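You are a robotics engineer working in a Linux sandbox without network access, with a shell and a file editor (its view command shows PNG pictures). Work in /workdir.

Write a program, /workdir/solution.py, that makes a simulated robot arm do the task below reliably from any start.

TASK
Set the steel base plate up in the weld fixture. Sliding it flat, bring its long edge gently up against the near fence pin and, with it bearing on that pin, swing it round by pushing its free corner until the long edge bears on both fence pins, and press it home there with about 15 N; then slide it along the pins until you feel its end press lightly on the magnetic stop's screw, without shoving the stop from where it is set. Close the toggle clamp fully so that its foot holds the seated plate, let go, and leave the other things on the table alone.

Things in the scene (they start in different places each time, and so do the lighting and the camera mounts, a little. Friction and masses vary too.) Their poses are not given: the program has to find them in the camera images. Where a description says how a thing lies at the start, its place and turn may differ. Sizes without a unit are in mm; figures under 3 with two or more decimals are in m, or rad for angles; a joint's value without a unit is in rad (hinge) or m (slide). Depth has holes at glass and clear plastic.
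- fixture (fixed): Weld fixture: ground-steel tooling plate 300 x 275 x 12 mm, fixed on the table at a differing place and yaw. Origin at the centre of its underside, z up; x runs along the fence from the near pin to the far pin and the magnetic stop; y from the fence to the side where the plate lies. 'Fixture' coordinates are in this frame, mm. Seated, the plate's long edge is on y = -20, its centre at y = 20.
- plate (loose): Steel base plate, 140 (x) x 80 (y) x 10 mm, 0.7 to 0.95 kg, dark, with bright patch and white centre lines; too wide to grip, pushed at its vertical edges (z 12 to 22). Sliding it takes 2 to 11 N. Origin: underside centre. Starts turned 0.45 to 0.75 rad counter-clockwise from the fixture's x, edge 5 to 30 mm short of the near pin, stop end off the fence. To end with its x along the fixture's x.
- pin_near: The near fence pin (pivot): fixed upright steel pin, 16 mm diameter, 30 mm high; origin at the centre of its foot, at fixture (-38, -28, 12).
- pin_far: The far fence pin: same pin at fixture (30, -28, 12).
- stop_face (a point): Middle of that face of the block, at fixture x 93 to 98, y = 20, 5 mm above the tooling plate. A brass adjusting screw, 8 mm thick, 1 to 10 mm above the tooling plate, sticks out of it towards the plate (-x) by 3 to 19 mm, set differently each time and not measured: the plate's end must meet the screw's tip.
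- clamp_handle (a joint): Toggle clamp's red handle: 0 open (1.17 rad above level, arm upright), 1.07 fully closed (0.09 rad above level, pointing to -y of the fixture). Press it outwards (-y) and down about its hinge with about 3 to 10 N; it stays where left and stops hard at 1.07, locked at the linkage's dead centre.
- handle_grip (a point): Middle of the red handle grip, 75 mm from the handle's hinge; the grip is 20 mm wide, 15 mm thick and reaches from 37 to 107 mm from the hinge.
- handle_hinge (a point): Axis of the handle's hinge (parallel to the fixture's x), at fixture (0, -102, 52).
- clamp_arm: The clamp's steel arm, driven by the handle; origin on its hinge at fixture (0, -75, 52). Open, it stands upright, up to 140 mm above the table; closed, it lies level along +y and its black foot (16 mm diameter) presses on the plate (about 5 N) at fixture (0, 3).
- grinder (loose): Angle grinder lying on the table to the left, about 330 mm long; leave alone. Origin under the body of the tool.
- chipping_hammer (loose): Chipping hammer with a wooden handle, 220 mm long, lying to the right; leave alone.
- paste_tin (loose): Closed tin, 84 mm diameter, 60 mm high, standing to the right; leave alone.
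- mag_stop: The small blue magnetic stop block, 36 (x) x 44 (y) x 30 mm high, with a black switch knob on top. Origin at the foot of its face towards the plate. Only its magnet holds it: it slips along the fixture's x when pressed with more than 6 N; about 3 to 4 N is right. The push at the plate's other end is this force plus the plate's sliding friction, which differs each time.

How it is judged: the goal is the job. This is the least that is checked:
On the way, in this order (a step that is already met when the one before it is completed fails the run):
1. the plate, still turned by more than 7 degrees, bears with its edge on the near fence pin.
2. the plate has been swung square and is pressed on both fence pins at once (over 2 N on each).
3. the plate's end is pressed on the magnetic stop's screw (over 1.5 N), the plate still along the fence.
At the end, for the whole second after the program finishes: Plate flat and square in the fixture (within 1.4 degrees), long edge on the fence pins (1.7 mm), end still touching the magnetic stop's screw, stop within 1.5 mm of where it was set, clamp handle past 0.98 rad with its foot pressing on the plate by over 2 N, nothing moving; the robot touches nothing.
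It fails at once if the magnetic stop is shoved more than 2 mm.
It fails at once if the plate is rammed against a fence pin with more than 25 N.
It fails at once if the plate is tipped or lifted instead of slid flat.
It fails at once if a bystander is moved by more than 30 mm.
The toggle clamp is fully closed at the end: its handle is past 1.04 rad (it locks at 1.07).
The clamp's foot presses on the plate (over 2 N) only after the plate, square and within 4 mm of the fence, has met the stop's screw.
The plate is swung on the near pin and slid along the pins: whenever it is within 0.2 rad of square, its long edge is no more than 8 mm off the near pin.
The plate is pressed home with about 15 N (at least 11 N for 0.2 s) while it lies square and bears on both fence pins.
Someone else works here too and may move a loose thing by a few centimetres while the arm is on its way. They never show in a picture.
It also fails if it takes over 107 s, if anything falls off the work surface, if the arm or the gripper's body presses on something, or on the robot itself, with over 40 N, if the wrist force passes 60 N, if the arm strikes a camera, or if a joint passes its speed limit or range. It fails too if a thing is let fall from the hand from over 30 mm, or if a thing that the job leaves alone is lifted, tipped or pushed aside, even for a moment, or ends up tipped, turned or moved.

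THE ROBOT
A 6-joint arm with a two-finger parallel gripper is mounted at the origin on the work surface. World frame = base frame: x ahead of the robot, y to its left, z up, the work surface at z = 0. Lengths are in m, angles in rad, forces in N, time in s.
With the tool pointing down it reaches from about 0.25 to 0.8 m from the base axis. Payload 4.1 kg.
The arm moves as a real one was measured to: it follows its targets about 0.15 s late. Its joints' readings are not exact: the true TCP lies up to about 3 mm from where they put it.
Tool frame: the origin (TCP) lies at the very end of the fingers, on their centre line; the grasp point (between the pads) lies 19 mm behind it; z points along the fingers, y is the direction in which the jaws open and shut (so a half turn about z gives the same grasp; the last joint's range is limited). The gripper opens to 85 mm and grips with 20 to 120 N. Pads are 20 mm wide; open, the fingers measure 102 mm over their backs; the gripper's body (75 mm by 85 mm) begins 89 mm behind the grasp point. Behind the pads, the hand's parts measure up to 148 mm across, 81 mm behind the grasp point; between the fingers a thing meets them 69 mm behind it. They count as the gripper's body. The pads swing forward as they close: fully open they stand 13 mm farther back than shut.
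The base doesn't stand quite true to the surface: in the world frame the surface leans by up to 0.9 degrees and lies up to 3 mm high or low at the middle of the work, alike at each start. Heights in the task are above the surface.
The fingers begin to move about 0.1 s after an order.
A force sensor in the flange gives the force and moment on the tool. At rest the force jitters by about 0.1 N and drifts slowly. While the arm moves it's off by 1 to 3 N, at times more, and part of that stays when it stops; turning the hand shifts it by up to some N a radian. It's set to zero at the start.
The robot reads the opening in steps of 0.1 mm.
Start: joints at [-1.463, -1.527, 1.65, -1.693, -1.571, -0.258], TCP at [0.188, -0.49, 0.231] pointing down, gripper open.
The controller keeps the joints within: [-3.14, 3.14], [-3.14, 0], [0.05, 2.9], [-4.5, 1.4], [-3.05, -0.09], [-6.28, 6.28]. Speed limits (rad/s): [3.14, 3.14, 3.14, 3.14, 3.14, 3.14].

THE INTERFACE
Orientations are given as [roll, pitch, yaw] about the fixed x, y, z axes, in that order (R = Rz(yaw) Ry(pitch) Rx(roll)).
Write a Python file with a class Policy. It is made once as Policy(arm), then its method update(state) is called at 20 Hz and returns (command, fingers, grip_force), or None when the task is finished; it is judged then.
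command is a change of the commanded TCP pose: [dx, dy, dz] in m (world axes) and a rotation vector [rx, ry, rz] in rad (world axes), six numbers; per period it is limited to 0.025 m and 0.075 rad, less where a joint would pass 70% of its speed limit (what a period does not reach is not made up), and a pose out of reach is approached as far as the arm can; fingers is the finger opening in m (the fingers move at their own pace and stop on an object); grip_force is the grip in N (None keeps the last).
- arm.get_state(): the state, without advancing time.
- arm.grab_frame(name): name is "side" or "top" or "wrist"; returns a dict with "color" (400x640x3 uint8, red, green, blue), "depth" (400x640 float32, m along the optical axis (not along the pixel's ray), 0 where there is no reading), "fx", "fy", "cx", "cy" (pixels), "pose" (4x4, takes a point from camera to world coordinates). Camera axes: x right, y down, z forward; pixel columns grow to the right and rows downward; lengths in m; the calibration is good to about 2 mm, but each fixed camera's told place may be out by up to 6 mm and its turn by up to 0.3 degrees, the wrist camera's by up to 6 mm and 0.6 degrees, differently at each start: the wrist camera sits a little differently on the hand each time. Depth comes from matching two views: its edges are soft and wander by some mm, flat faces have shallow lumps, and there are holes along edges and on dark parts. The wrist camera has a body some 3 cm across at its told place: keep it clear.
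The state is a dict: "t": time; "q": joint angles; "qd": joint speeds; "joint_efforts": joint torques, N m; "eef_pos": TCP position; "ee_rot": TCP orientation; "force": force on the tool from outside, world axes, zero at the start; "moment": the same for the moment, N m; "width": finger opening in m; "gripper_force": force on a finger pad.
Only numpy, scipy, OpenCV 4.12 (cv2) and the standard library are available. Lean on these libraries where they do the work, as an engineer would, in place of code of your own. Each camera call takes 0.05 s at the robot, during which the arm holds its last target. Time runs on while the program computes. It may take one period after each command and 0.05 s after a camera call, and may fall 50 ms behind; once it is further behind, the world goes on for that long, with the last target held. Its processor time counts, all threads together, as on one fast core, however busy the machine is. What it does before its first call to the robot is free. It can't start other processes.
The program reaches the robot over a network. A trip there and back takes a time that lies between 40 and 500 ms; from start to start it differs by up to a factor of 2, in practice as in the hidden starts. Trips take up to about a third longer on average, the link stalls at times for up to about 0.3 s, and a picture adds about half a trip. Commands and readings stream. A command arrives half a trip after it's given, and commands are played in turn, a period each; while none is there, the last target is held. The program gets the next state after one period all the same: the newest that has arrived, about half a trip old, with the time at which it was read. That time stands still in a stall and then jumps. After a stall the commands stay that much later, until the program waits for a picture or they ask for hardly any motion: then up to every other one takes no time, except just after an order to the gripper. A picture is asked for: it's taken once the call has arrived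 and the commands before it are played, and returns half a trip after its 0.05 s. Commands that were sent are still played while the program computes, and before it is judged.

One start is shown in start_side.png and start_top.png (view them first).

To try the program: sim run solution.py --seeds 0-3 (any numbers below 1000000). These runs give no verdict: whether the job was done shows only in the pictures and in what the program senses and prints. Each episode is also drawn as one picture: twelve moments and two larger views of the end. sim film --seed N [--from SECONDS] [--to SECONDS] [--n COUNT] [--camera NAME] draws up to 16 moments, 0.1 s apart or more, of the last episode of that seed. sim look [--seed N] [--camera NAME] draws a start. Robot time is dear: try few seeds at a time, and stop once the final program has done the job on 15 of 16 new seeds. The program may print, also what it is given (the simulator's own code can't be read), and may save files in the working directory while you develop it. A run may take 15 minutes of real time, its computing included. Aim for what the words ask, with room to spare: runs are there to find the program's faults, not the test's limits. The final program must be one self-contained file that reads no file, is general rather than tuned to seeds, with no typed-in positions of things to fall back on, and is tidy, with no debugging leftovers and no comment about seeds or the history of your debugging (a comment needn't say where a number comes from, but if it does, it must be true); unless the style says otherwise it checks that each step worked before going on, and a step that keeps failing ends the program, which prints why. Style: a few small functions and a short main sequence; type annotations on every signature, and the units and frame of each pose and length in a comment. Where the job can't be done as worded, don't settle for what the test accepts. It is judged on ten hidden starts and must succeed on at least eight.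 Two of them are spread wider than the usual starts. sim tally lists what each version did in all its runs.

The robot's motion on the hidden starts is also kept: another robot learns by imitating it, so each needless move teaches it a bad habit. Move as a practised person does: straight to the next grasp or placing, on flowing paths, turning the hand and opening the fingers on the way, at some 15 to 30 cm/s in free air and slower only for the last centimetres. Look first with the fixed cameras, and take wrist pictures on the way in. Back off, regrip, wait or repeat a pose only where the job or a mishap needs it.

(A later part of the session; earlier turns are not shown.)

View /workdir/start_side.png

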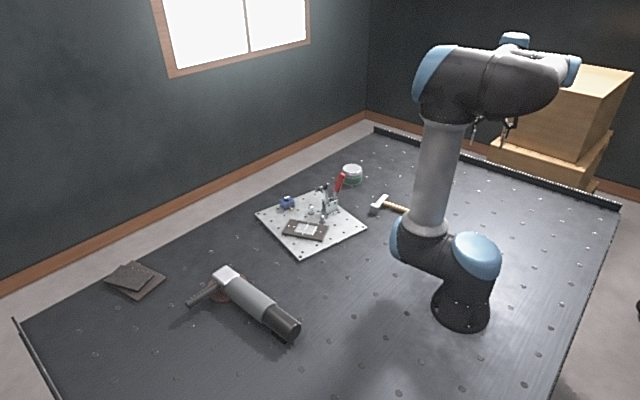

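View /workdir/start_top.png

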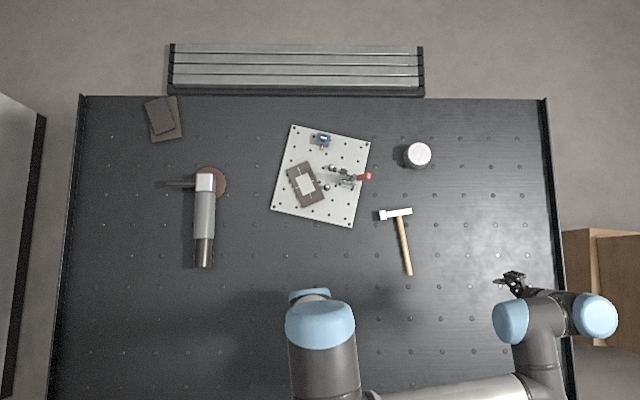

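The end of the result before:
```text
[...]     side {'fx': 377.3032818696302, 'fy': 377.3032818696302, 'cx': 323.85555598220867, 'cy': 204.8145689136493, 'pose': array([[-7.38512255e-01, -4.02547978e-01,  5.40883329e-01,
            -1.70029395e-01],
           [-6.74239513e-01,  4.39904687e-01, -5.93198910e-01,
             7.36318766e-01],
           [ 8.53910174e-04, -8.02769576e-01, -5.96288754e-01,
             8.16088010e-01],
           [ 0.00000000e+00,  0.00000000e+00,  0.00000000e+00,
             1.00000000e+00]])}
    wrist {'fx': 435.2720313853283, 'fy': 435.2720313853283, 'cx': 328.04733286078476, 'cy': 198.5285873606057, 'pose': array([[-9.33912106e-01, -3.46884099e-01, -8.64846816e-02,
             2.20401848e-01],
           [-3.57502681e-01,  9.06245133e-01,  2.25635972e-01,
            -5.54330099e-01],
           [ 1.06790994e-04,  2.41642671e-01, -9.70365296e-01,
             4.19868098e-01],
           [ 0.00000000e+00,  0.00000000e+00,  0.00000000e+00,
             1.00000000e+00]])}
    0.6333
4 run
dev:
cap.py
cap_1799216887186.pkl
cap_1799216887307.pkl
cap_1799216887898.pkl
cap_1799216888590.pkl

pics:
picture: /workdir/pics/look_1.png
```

```bash
cd /workdir; cat > dev/v.py <<'E'
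import pickle,glob,cv2,numpy as np
rows=[]
for f in sorted(glob.glob('dev/cap_*.pkl')):
    d=pickle.load(open(f,'rb'))['top']
    c=d['color'][100:260,240:400,::-1]
    v,u=np.mgrid[:400,:640];z=d['depth']
    P=np.stack([(u-d['cx'])/d['fx']*z,(v-d['cy'])/d['fy']*z,z],-1)@d['pose'][:3,:3].T+d['pose'][:3,3]
    h=cv2.applyColorMap(np.clip((P[100:260,240:400,2]+.01)/.06*255,0,255).astype('u1'),cv2.COLORMAP_JET);h[z[100:260,240:400]==0]=0
    rows.append(cv2.resize(np.vstack([c,h]),None,fx=3,fy=3,interpolation=cv2.INTER_CUBIC))
cv2.imwrite('dev/a.png',np.hstack(rows))
E
python3 dev/v.py
```

View /workdir/dev/a.png

View /workdir/pics/look_1.png

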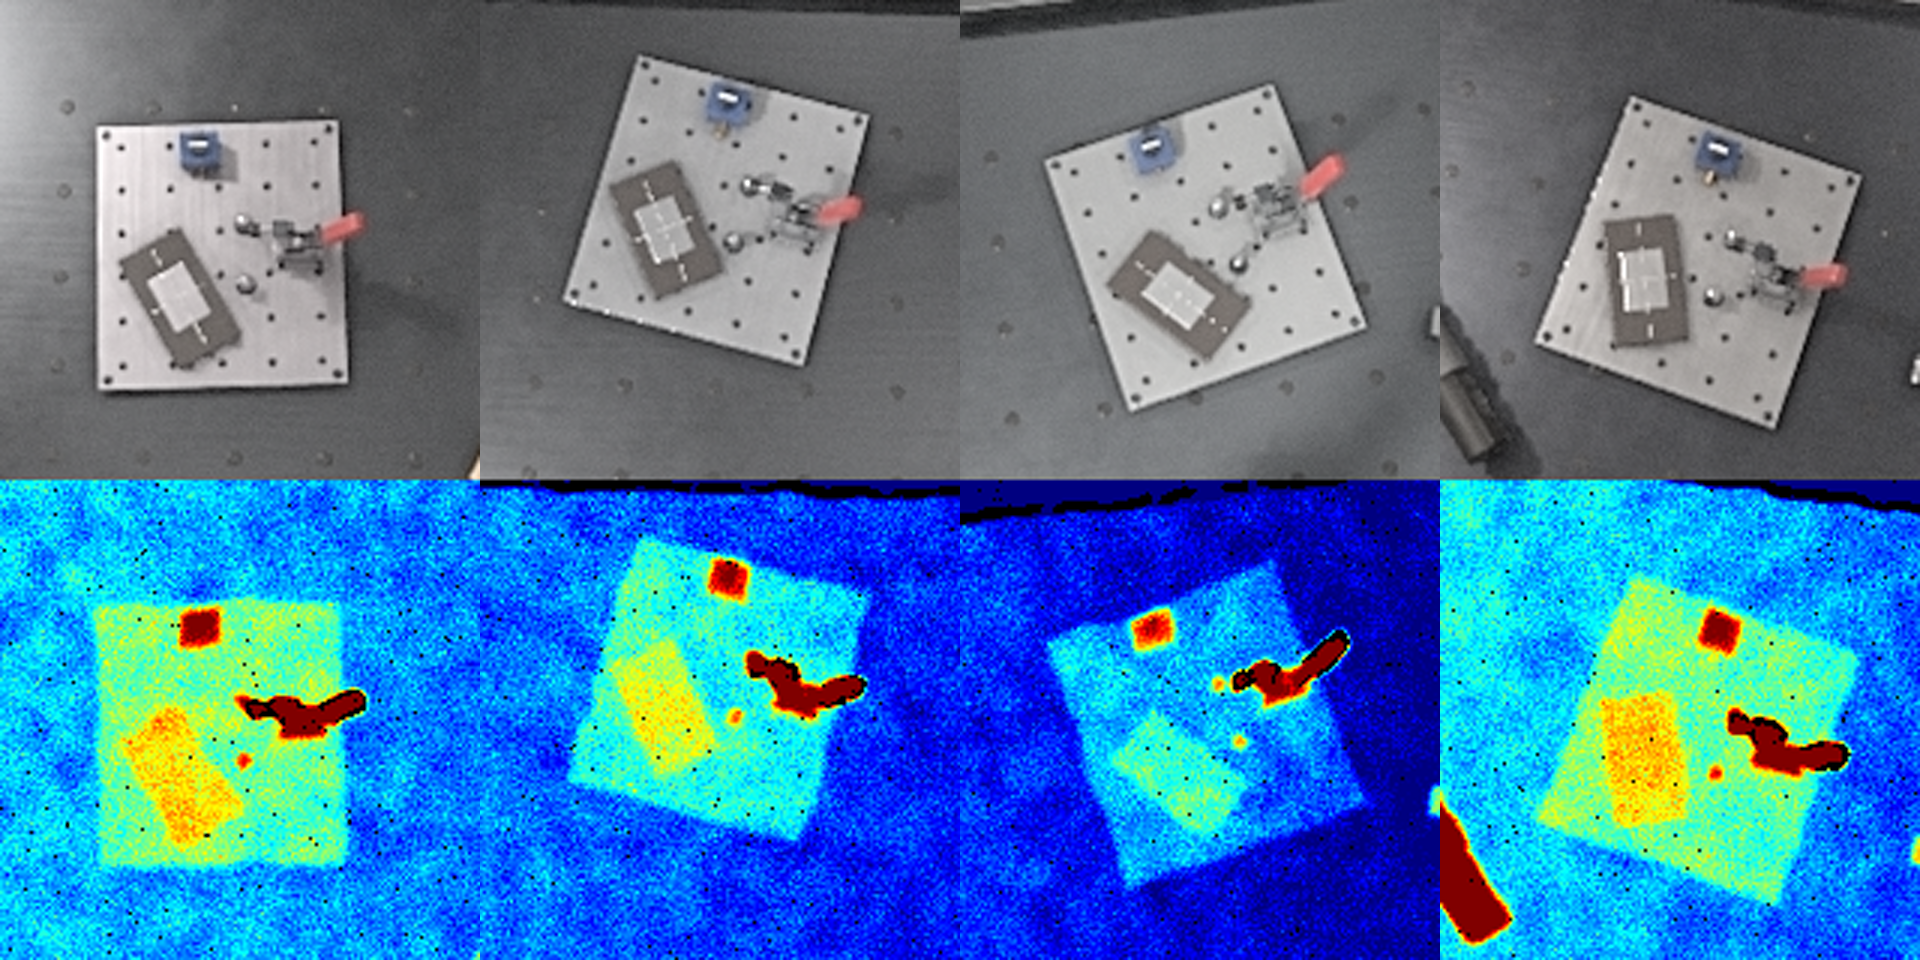

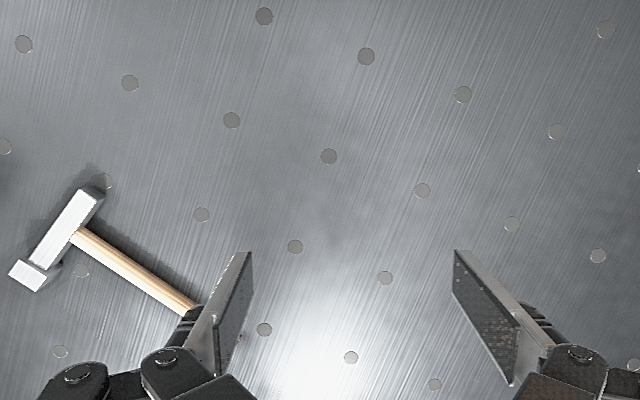

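```bash
cd /workdir; cat > dev/base.py <<'E'
import numpy as np, pickle, time, cv2
from scipy.spatial.transform import Rotation as Rot
def cloud(d):
    v,u=np.mgrid[:400,:640];z=d['depth']
    return np.stack([(u-d['cx'])/d['fx']*z,(v-d['cy'])/d['fy']*z,z],-1)@d['pose'][:3,:3].T+d['pose'][:3,3]
def coarse(d):
    P=cloud(d); c=d['color'].astype(float); r,g,b=c[...,0],c[...,1],c[...,2]
    ok=(d['depth']>0)&(P[...,0]>.25)&(P[...,0]<.85)&(abs(P[...,1])<.35)
    blue=ok&(b>1.25*r)&(b-r>20)&(P[...,2]>.015)&(P[...,2]<.07)
    red=ok&(r>1.5*g)&(r>1.5*b)&(P[...,2]>.06)&(P[...,2]<.17)
    B=np.median(P[blue],0);R=np.median(P[red],0)
    v=(B-R)[:2];m=np.array([.1135,.152]);yaw=np.arctan2(v[1],v[0])-np.arctan2(m[1],m[0])
    Rz=Rot.from_euler('z',yaw).as_matrix()
    return (B-Rz@[.1135,.02,0])*[1,1,0],yaw
E
cat dev/base.py > dev/e1.py; cat >> dev/e1.py <<'E'
class Policy:
    def __init__(s, arm):
        s.arm=arm; s.st=arm.get_state(); s.p=s.st['eef_pos'].copy(); s.yaw=s.st['ee_rot'][2]; s.w=.085
        s.log=[];s.fr=[];s.g=s.main();s.tag=''
    def update(s,st):
        s.st=st; s.log.append(dict(st,cp=s.p.copy(),cy=s.yaw,tag=s.tag))
        try: return next(s.g)
        except StopIteration:
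            pickle.dump((s.log,s.fr),open('/workdir/dev/e1_%d.pkl'%(time.time()*1000),'wb')); return None
    def go(s,p,yaw,T,lin=False):
        p0,y0=s.p.copy(),s.yaw;n=int(T*20)
        for i in range(1,n+1):
            u=i/n;u=u if lin else u**3*(10-15*u+6*u*u)
            q=p0+(p-p0)*u;y=y0+(yaw-y0)*u
            c=np.r_[q-s.p,0,0,y-s.yaw];s.p=q;s.yaw=y
            yield c,s.w,None
    def hold(s,T): yield from s.go(s.p,s.yaw,T)
    def snap(s):
        f=s.arm.grab_frame('wrist');f['st']=s.arm.get_state();f['cp']=s.p.copy();s.fr.append(f)
    def main(s):
        top=s.arm.grab_frame('top');s.fr.append(top);o,yaw=coarse(top);R=Rot.from_euler('z',yaw).as_matrix();print(o,yaw)
        F=lambda x,y,z:o+R@[x,y,z]
        s.snap()
        s.tag='in';yield from s.go(F(-.06,.06,.19),yaw-1.57+.5,3);s.snap();yield from s.hold(.5);s.snap()
        yield from s.go(F(-.06,.08,.1),yaw-1.57+.5,1);yield from s.hold(.5);s.snap()
        yield from s.go(F(-.0,.07,.04),yaw-1.57,1.2);yield from s.hold(.5);s.snap()
        s.w=0;yield from s.hold(1.5);s.snap()
        s.tag='slow';yield from s.go(F(.005,.07,.04),s.yaw,4,True);yield from s.go(F(.025,.07,.04),s.yaw,2,True);yield from s.go(F(.027,.07,.04),s.yaw,4,True)
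        s.tag='x';yield from s.go(F(.05,.1,.022),s.yaw,1.2);yield from s.hold(1)
        f0=s.st['force'].copy();s.tag='touch'
        while s.st['force'][2]-f0[2]<6 and s.p[2]>0: yield from s.go(s.p-[0,0,.00006],s.yaw,.05)
        yield from s.hold(1.5);s.snap();print(s.p,s.st['eef_pos'],s.st['force']-f0)
        s.tag='up';yield from s.go(F(.0,.05,.2),s.yaw,1.5)
        yield from s.go(F(.0,-.05,.2),s.yaw,1.);yield from s.hold(.5);s.snap()
        yield from s.go(F(-.1,-.05,.17),s.yaw,1.);yield from s.hold(.5);s.snap()
E
sim run dev/e1.py --seeds 0-2
```

```text
seed 0: ran (37.58 s)
  peaks (forces smoothed over 0.04 s; joint_speed as a share of its limit): {'wrist_N': 10.34, 'joint_speed': 0.33}
  printed:
    [ 0.59683994 -0.00305129  0.        ] -0.21098287050238995
    [0.66667332 0.08426021 0.0136    ] [0.66679692 0.08425702 0.01425676] [-4.43368277 -0.42179366  9.63369114]
seed 1: ran (38.28 s)
  peaks (forces smoothed over 0.04 s; joint_speed as a share of its limit): {'wrist_N': 12.23, 'joint_speed': 0.28}
  printed:
    [ 0.55951978 -0.02851448  0.        ] 0.24949722135728347
    [0.58327994 0.08073503 0.01312   ] [0.58343489 0.08075947 0.0137311 ] [-4.68927774  0.63296545 11.18677007]
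seed 2: ran (37.15 s, 0.16 s of it while the program computed)
  peaks (forces smoothed over 0.04 s; joint_speed as a share of its limit): {'wrist_N': 10.71, 'joint_speed': 0.33}
  printed:
    [0.53201968 0.00152684 0.        ] -0.19779968761153666
    [0.60069599 0.08975136 0.01342   ] [0.60080419 0.08973039 0.01396361] [-4.22384244 -0.7637      9.81909189]
seed 0 drawn, picture: /workdir/pics/film_7_0.png
seed 1 drawn, picture: /workdir/pics/film_7_1.png
seed 2 drawn, picture: /workdir/pics/film_7_2.png
3 run
```

```bash
cd /workdir; cat > dev/plot.py <<'E'
import cv2,numpy as np
def plot(panels,fn,W=1700,H=260):
    out=[];cols=[(0,0,220),(0,150,0),(220,0,0),(0,0,0),(200,0,200),(0,160,200)]
    for name,t,Y in panels:
        t=np.asarray(t);Y=np.asarray(Y).reshape(len(t),-1);im=np.full((H,W,3),255,'u1');lo,hi=np.nanmin(Y),np.nanmax(Y)+1e-9
        X=lambda x:(60+(x-t.min())/(np.ptp(t))*(W-70));V=lambda y:H-20-(y-lo)/(hi-lo)*(H-35)
        def ticks(a,b,n):
            s=10**np.floor(np.log10((b-a)/n));s*=min([k for k in(1,2,5,10) if k*s>=(b-a)/n]);return np.arange(np.ceil(a/s)*s,b,s)
        for y in ticks(lo,hi,10): cv2.line(im,(60,int(V(y))),(W,int(V(y))),(225,)*3);cv2.putText(im,'%.4g'%round(y,8),(2,int(V(y))+4),0,.4,(0,0,0))
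        for x in ticks(t.min(),t.max(),40): cv2.line(im,(int(X(x)),0),(int(X(x)),H-20),(225,)*3);cv2.putText(im,'%.4g'%round(x,8),(int(X(x))-8,H-5),0,.4,(0,0,0))
        for k in range(Y.shape[1]): cv2.polylines(im,[np.c_[X(t),V(Y[:,k])].astype('i4')],0,cols[k],1,cv2.LINE_AA)
        cv2.putText(im,name,(70,14),0,.5,(0,0,0));out.append(im)
    cv2.imwrite(fn,np.vstack(out))
E
cat > dev/v.py <<'E'
import pickle,glob,cv2,numpy as np
from plot import plot
from base import *
np.set_printoptions(precision=4,suppress=True)
fs=sorted(glob.glob('dev/e1_*.pkl'));pan=[]
for f in fs:
    log,fr=pickle.load(open(f,'rb'));t=[l['t'] for l in log]
    pan+=[('F',t,[l['force'] for l in log]),('M',t,[l['moment'] for l in log])]
    print([(l['tag'],round(l['t'],1)) for l,k in zip(log[1:],log) if l['tag']!=k['tag']], fr[0].keys())
plot(pan,'dev/b.png')
log,fr=pickle.load(open(fs[0],'rb'))
im=[x['color'][...,::-1] for x in fr[1:]]
print(len(im))
cv2.imwrite('dev/a.png',np.vstack([np.hstack(im[i:i+3]) for i in (0,3,6)]))
E
python3 dev/v.py
```

View /workdir/dev/a.png

View /workdir/dev/b.png

```text
[('in', 0.4), ('slow', 9.7), ('x', 19.7), ('touch', 21.9), ('up', 30.8)] dict_keys(['color', 'depth', 'fx', 'fy', 'cx', 'cy', 'pose'])
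[('in', 0.5), ('slow', 10.2), ('x', 20.2), ('touch', 22.4), ('up', 31.2)] dict_keys(['color', 'depth', 'fx', 'fy', 'cx', 'cy', 'pose'])
[('in', 0.6), ('slow', 10.4), ('x', 20.4), ('touch', 22.6), ('up', 31.8)] dict_keys(['color', 'depth', 'fx', 'fy', 'cx', 'cy', 'pose'])
9
```

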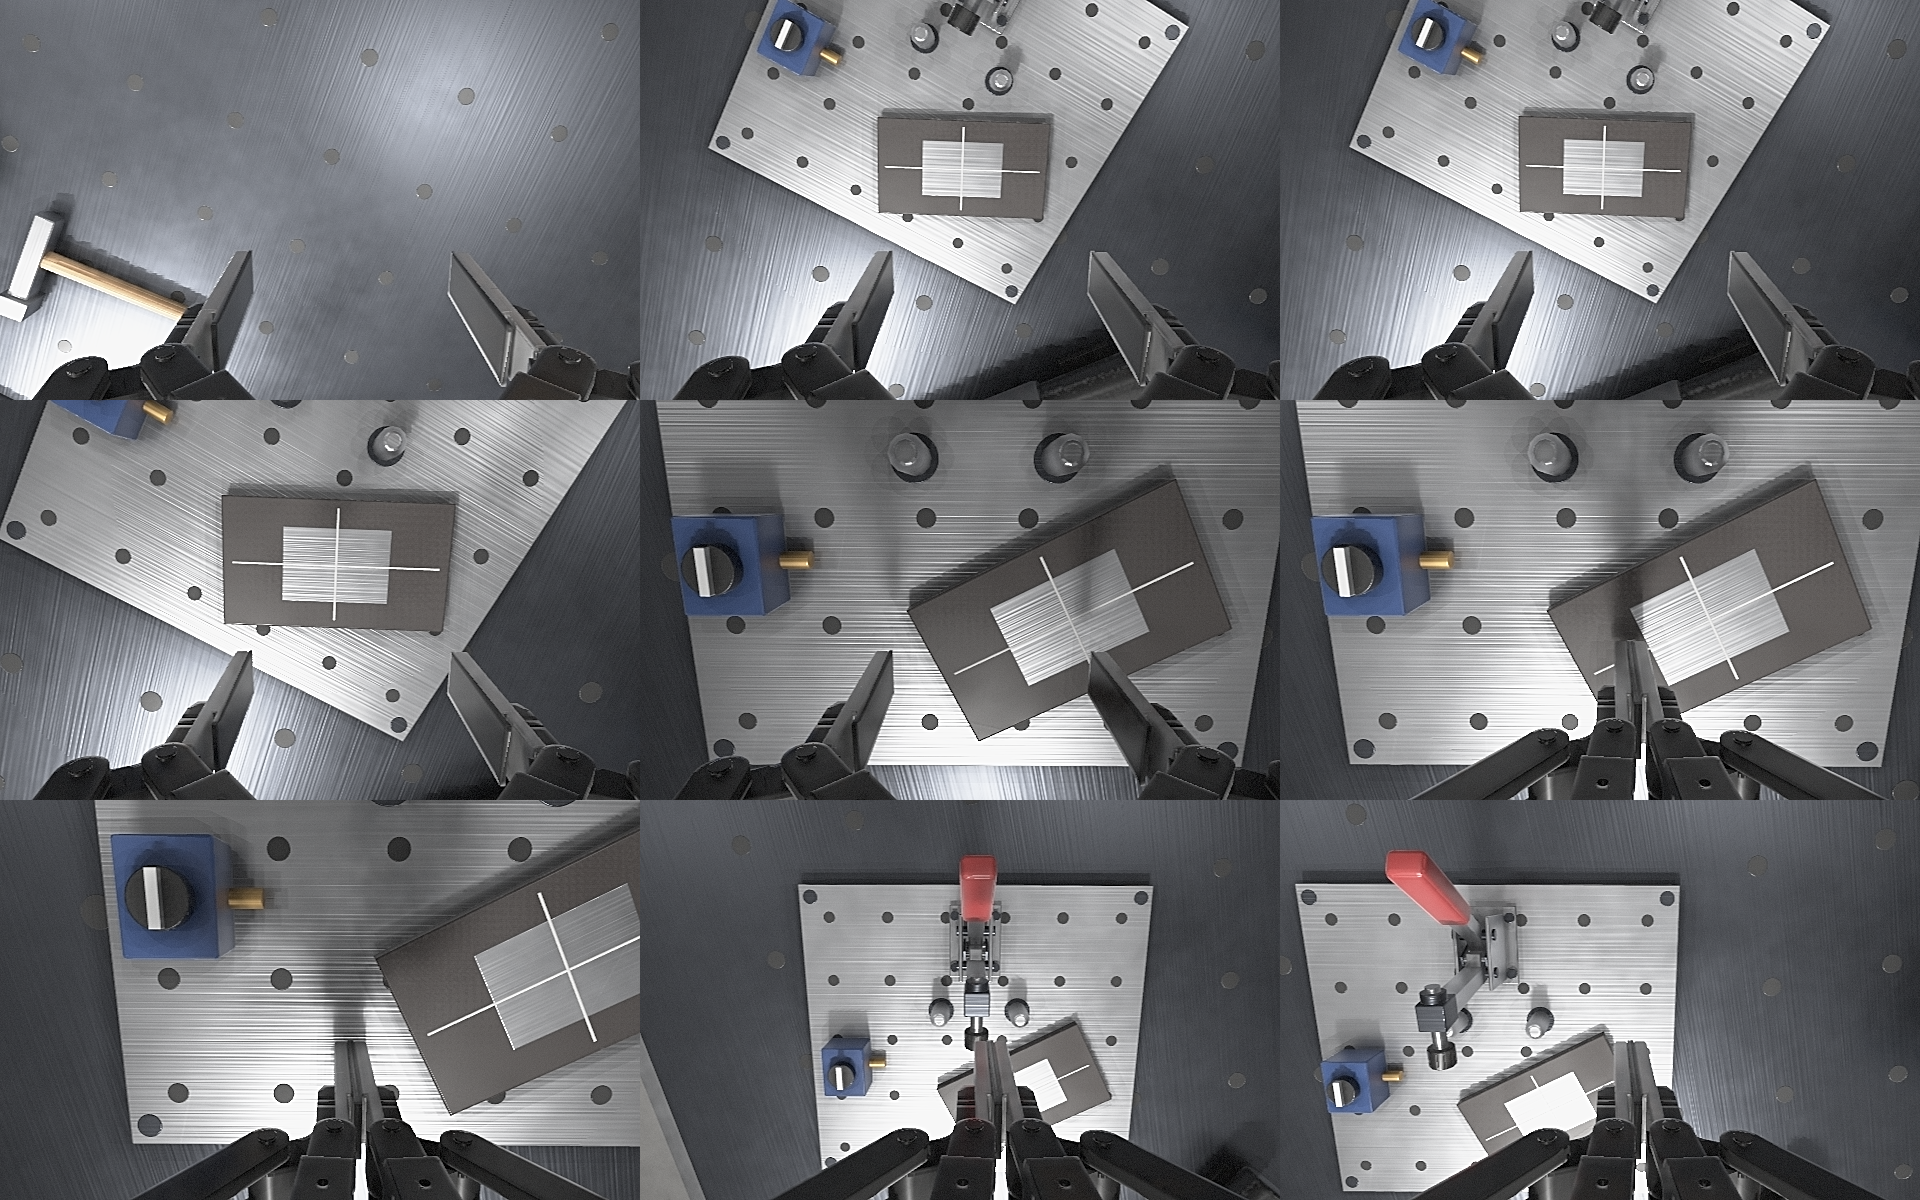

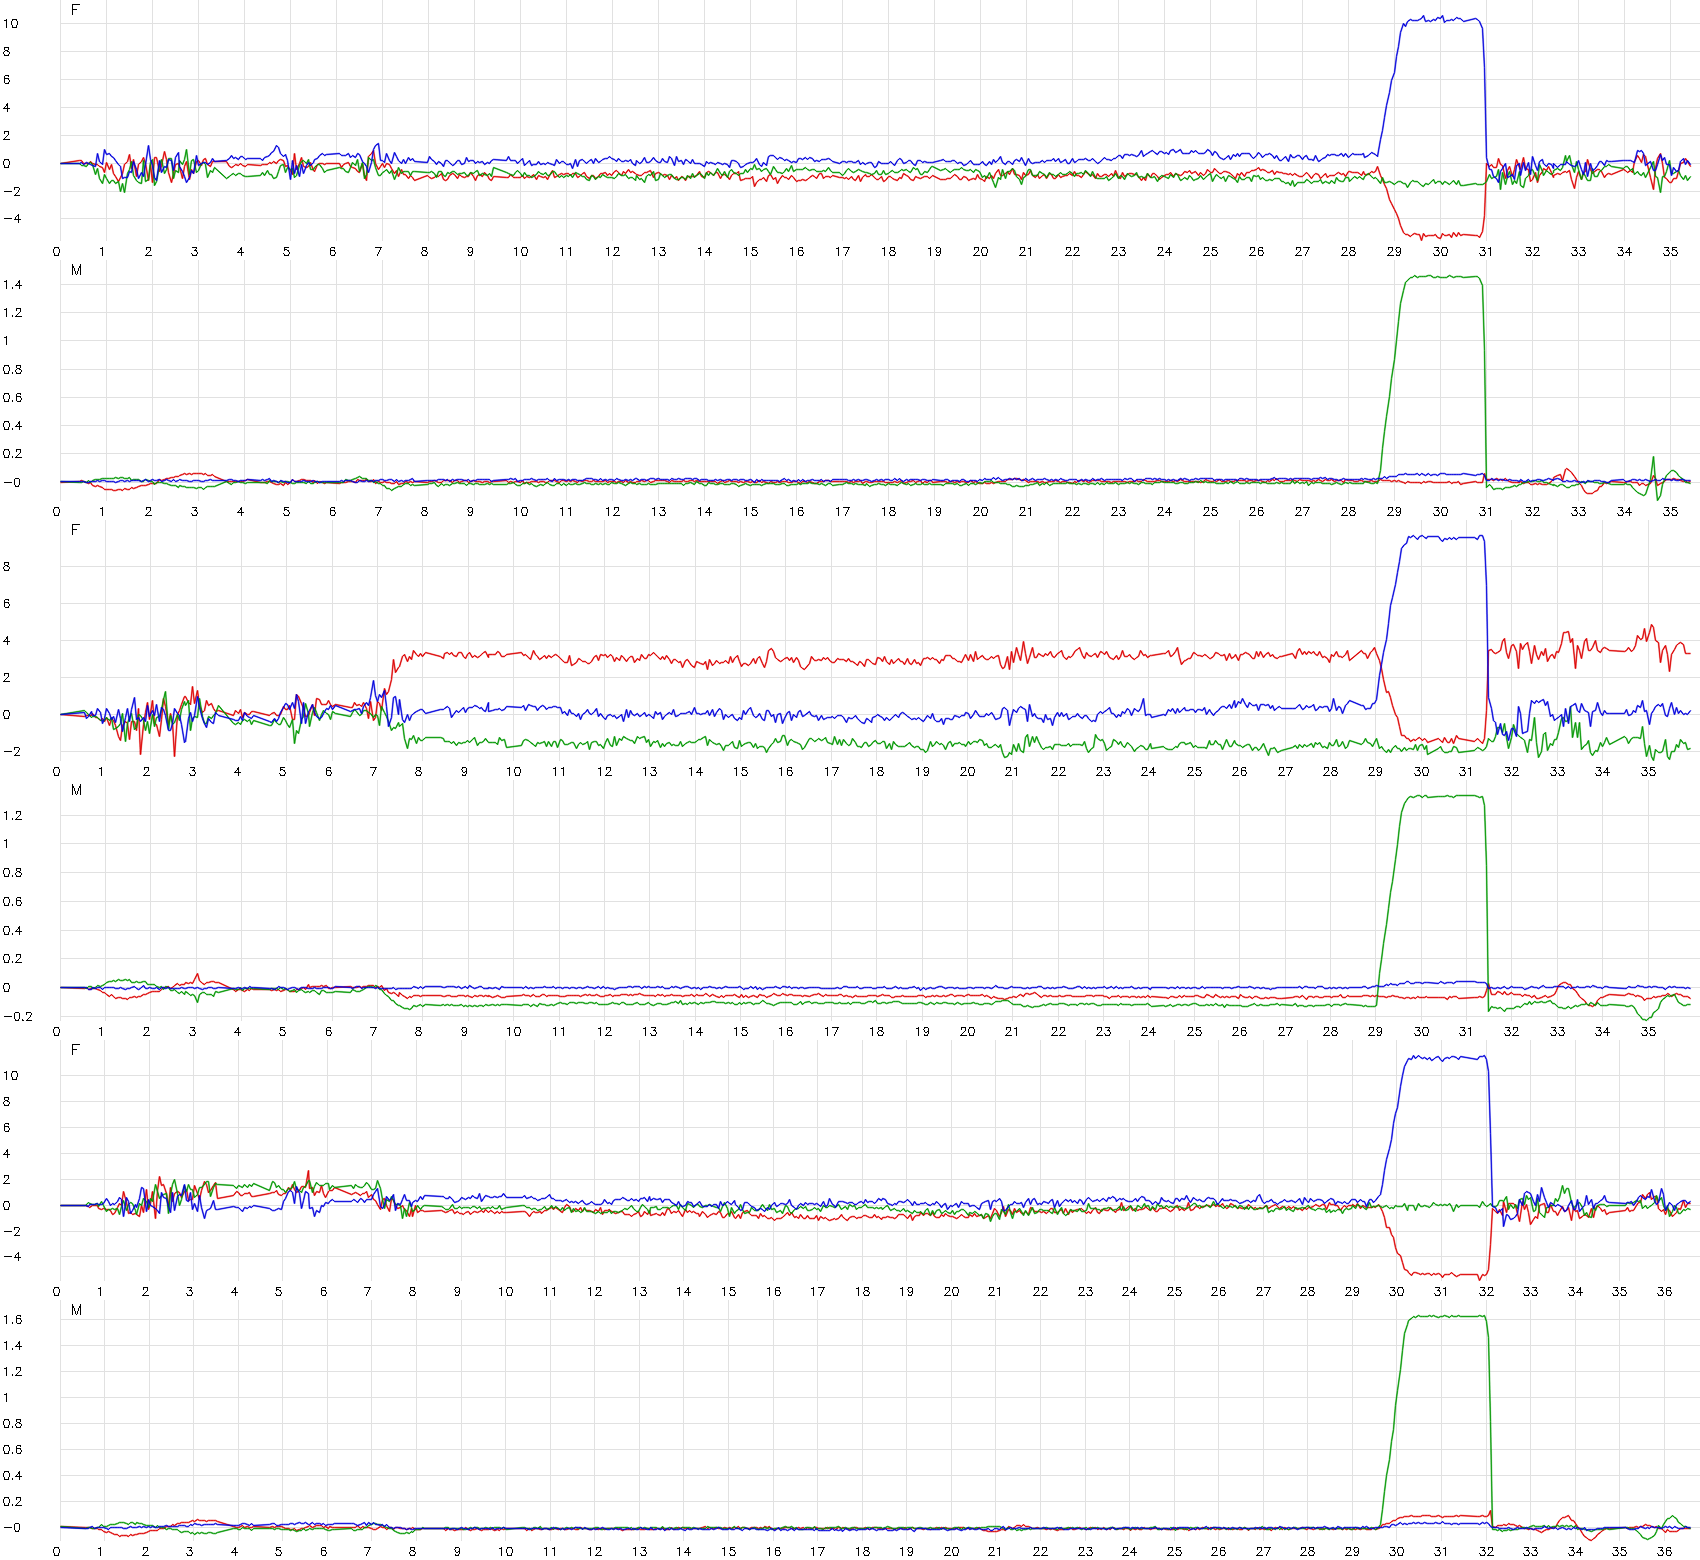

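```bash
cd /workdir; cat > dev/v.py <<'E'
import pickle,glob,cv2,numpy as np
from base import *
np.set_printoptions(precision=4,suppress=True,linewidth=150)
rows=[]
frs=[pickle.load(open(f,'rb'))['wrist'] for f in sorted(glob.glob('dev/cap_*.pkl'))]
E=[pickle.load(open(f,'rb')) for f in sorted(glob.glob('dev/e1_*.pkl'))]
for d in frs:
    c=d['color'][...,::-1];z=d['depth']
    h=cv2.applyColorMap(np.clip((z-.14)/.06*255,0,255).astype('u1'),cv2.COLORMAP_JET);h[z==0]=0
    rows.append(cv2.resize(np.hstack([c[235:315,200:280],c[235:315,430:510],h[235:315,200:280],h[235:315,430:510]]),None,fx=5,fy=5,interpolation=cv2.INTER_NEAREST))
cv2.imwrite('dev/a.png',np.vstack(rows))
rows=[]
for log,fr in E:
    r=[]
    for i in (2,5,6):
        d=fr[i];P=cloud(d);h=cv2.applyColorMap(np.clip((P[...,2]+.005)/.05*255,0,255).astype('u1'),cv2.COLORMAP_JET);h[d['depth']==0]=0;r.append(h)
    rows.append(np.hstack(r))
    for d in fr[1:]:
        st=d['st'];T=np.eye(4);T[:3,:3]=Rot.from_euler('xyz',st['ee_rot']).as_matrix();T[:3,3]=st['eef_pos']
        X=np.linalg.inv(T)@d['pose'];print(X[:3,3],Rot.from_matrix(X[:3,:3]).as_euler('xyz'),(st['eef_pos']-d['cp'])*1e3,st['width'])
cv2.imwrite('dev/b.png',np.vstack(rows))
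E
python3 dev/v.py
```

View /workdir/dev/a.png

View /workdir/dev/b.png

```text
[ 0.0715 -0.0075 -0.1887] [-0.244   0.0001  1.571 ] [ 0.0037  0.0004 -0.    ] 0.085412
[ 0.0722 -0.0068 -0.1888] [-0.244   0.0001  1.5708] [-0.2115 -0.3466  0.0059] 0.08501900000000001
[ 0.0715 -0.0075 -0.1887] [-0.244   0.0001  1.571 ] [-0.0016  0.0046 -0.0014] 0.08501900000000001
[ 0.0715 -0.0075 -0.1887] [-0.244   0.0002  1.571 ] [ 0.0041 -0.0079  0.0095] 0.08501900000000001
[ 0.0715 -0.0075 -0.1887] [-0.2439  0.0001  1.571 ] [-0.0042 -0.003  -0.0099] 0.08501900000000001
[ 0.0715 -0.0075 -0.1887] [-0.2439  0.0002  1.571 ] [0.0032 0.0053 0.0169] 0.0
[ 0.0715 -0.0075 -0.1887] [-0.244   0.0001  1.571 ] [ 0.114  -0.0177  0.5519] 0.0
[ 0.0715 -0.0075 -0.1887] [-0.244   0.0001  1.571 ] [0.0006 0.0031 0.0083] 0.0
[ 0.0715 -0.0076 -0.1887] [-0.244   0.0001  1.571 ] [0.0064 0.0018 0.0199] 0.0
[ 0.0715 -0.0075 -0.1887] [-0.244   0.0001  1.571 ] [0.0058 0.0031 0.0061] 0.085412
[ 0.0722 -0.0067 -0.1888] [-0.244   0.0001  1.5708] [-0.1742 -0.2538 -0.0158] 0.08501900000000001
[ 0.0715 -0.0075 -0.1887] [-0.244   0.0001  1.571 ] [0.0066 0.0041 0.0033] 0.08501900000000001
[ 0.0715 -0.0075 -0.1887] [-0.244   0.0002  1.571 ] [ 0.0153 -0.0119  0.014 ] 0.08501900000000001
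[ 0.0715 -0.0075 -0.1887] [-0.244   0.0001  1.571 ] [ 0.0006  0.0005 -0.0039] 0.08501900000000001
[ 0.0715 -0.0076 -0.1887] [-0.244   0.0001  1.571 ] [-0.0128  0.002  -0.0115] 0.0
[ 0.0715 -0.0076 -0.1887] [-0.244   0.0001  1.571 ] [ 0.1212 -0.003   0.6527] 0.0
[ 0.0715 -0.0076 -0.1887] [-0.244   0.0001  1.571 ] [ 0.0061 -0.0084  0.0118] 0.0
[ 0.0715 -0.0076 -0.1887] [-0.244   0.0001  1.571 ] [ 0.0002  0.0026 -0.0159] 0.0
[ 0.0715 -0.0075 -0.1887] [-0.2439  0.0001  1.571 ] [-0.0002  0.0015 -0.0087] 0.085412
[ 0.0718 -0.0065 -0.1888] [-0.244   0.0001  1.5716] [-0.1466 -0.2228  0.0062] 0.08501900000000001
[ 0.0715 -0.0075 -0.1887] [-0.244   0.0001  1.571 ] [0.0086 0.0063 0.0024] 0.08501900000000001
[ 0.0715 -0.0075 -0.1887] [-0.244   0.0001  1.571 ] [ 0.0014 -0.0027  0.0134] 0.08501900000000001
[ 0.0715 -0.0075 -0.1887] [-0.244   0.0001  1.571 ] [-0.0024  0.0053 -0.0027] 0.08501900000000001
[ 0.0715 -0.0075 -0.1887] [-0.2439  0.0001  1.571 ] [-0.0056 -0.0006 -0.0039] 0.0
[ 0.0715 -0.0076 -0.1887] [-0.244   0.0001  1.571 ] [0.1402 0.012  0.6   ] 0.0
[ 0.0715 -0.0075 -0.1887] [-0.2439  0.0001  1.571 ] [-0.0034  0.0119 -0.0079] 0.0
[ 0.0715 -0.0076 -0.1887] [-0.244   0.0001  1.571 ] [-0.0009  0.0039  0.0118] 0.0
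```

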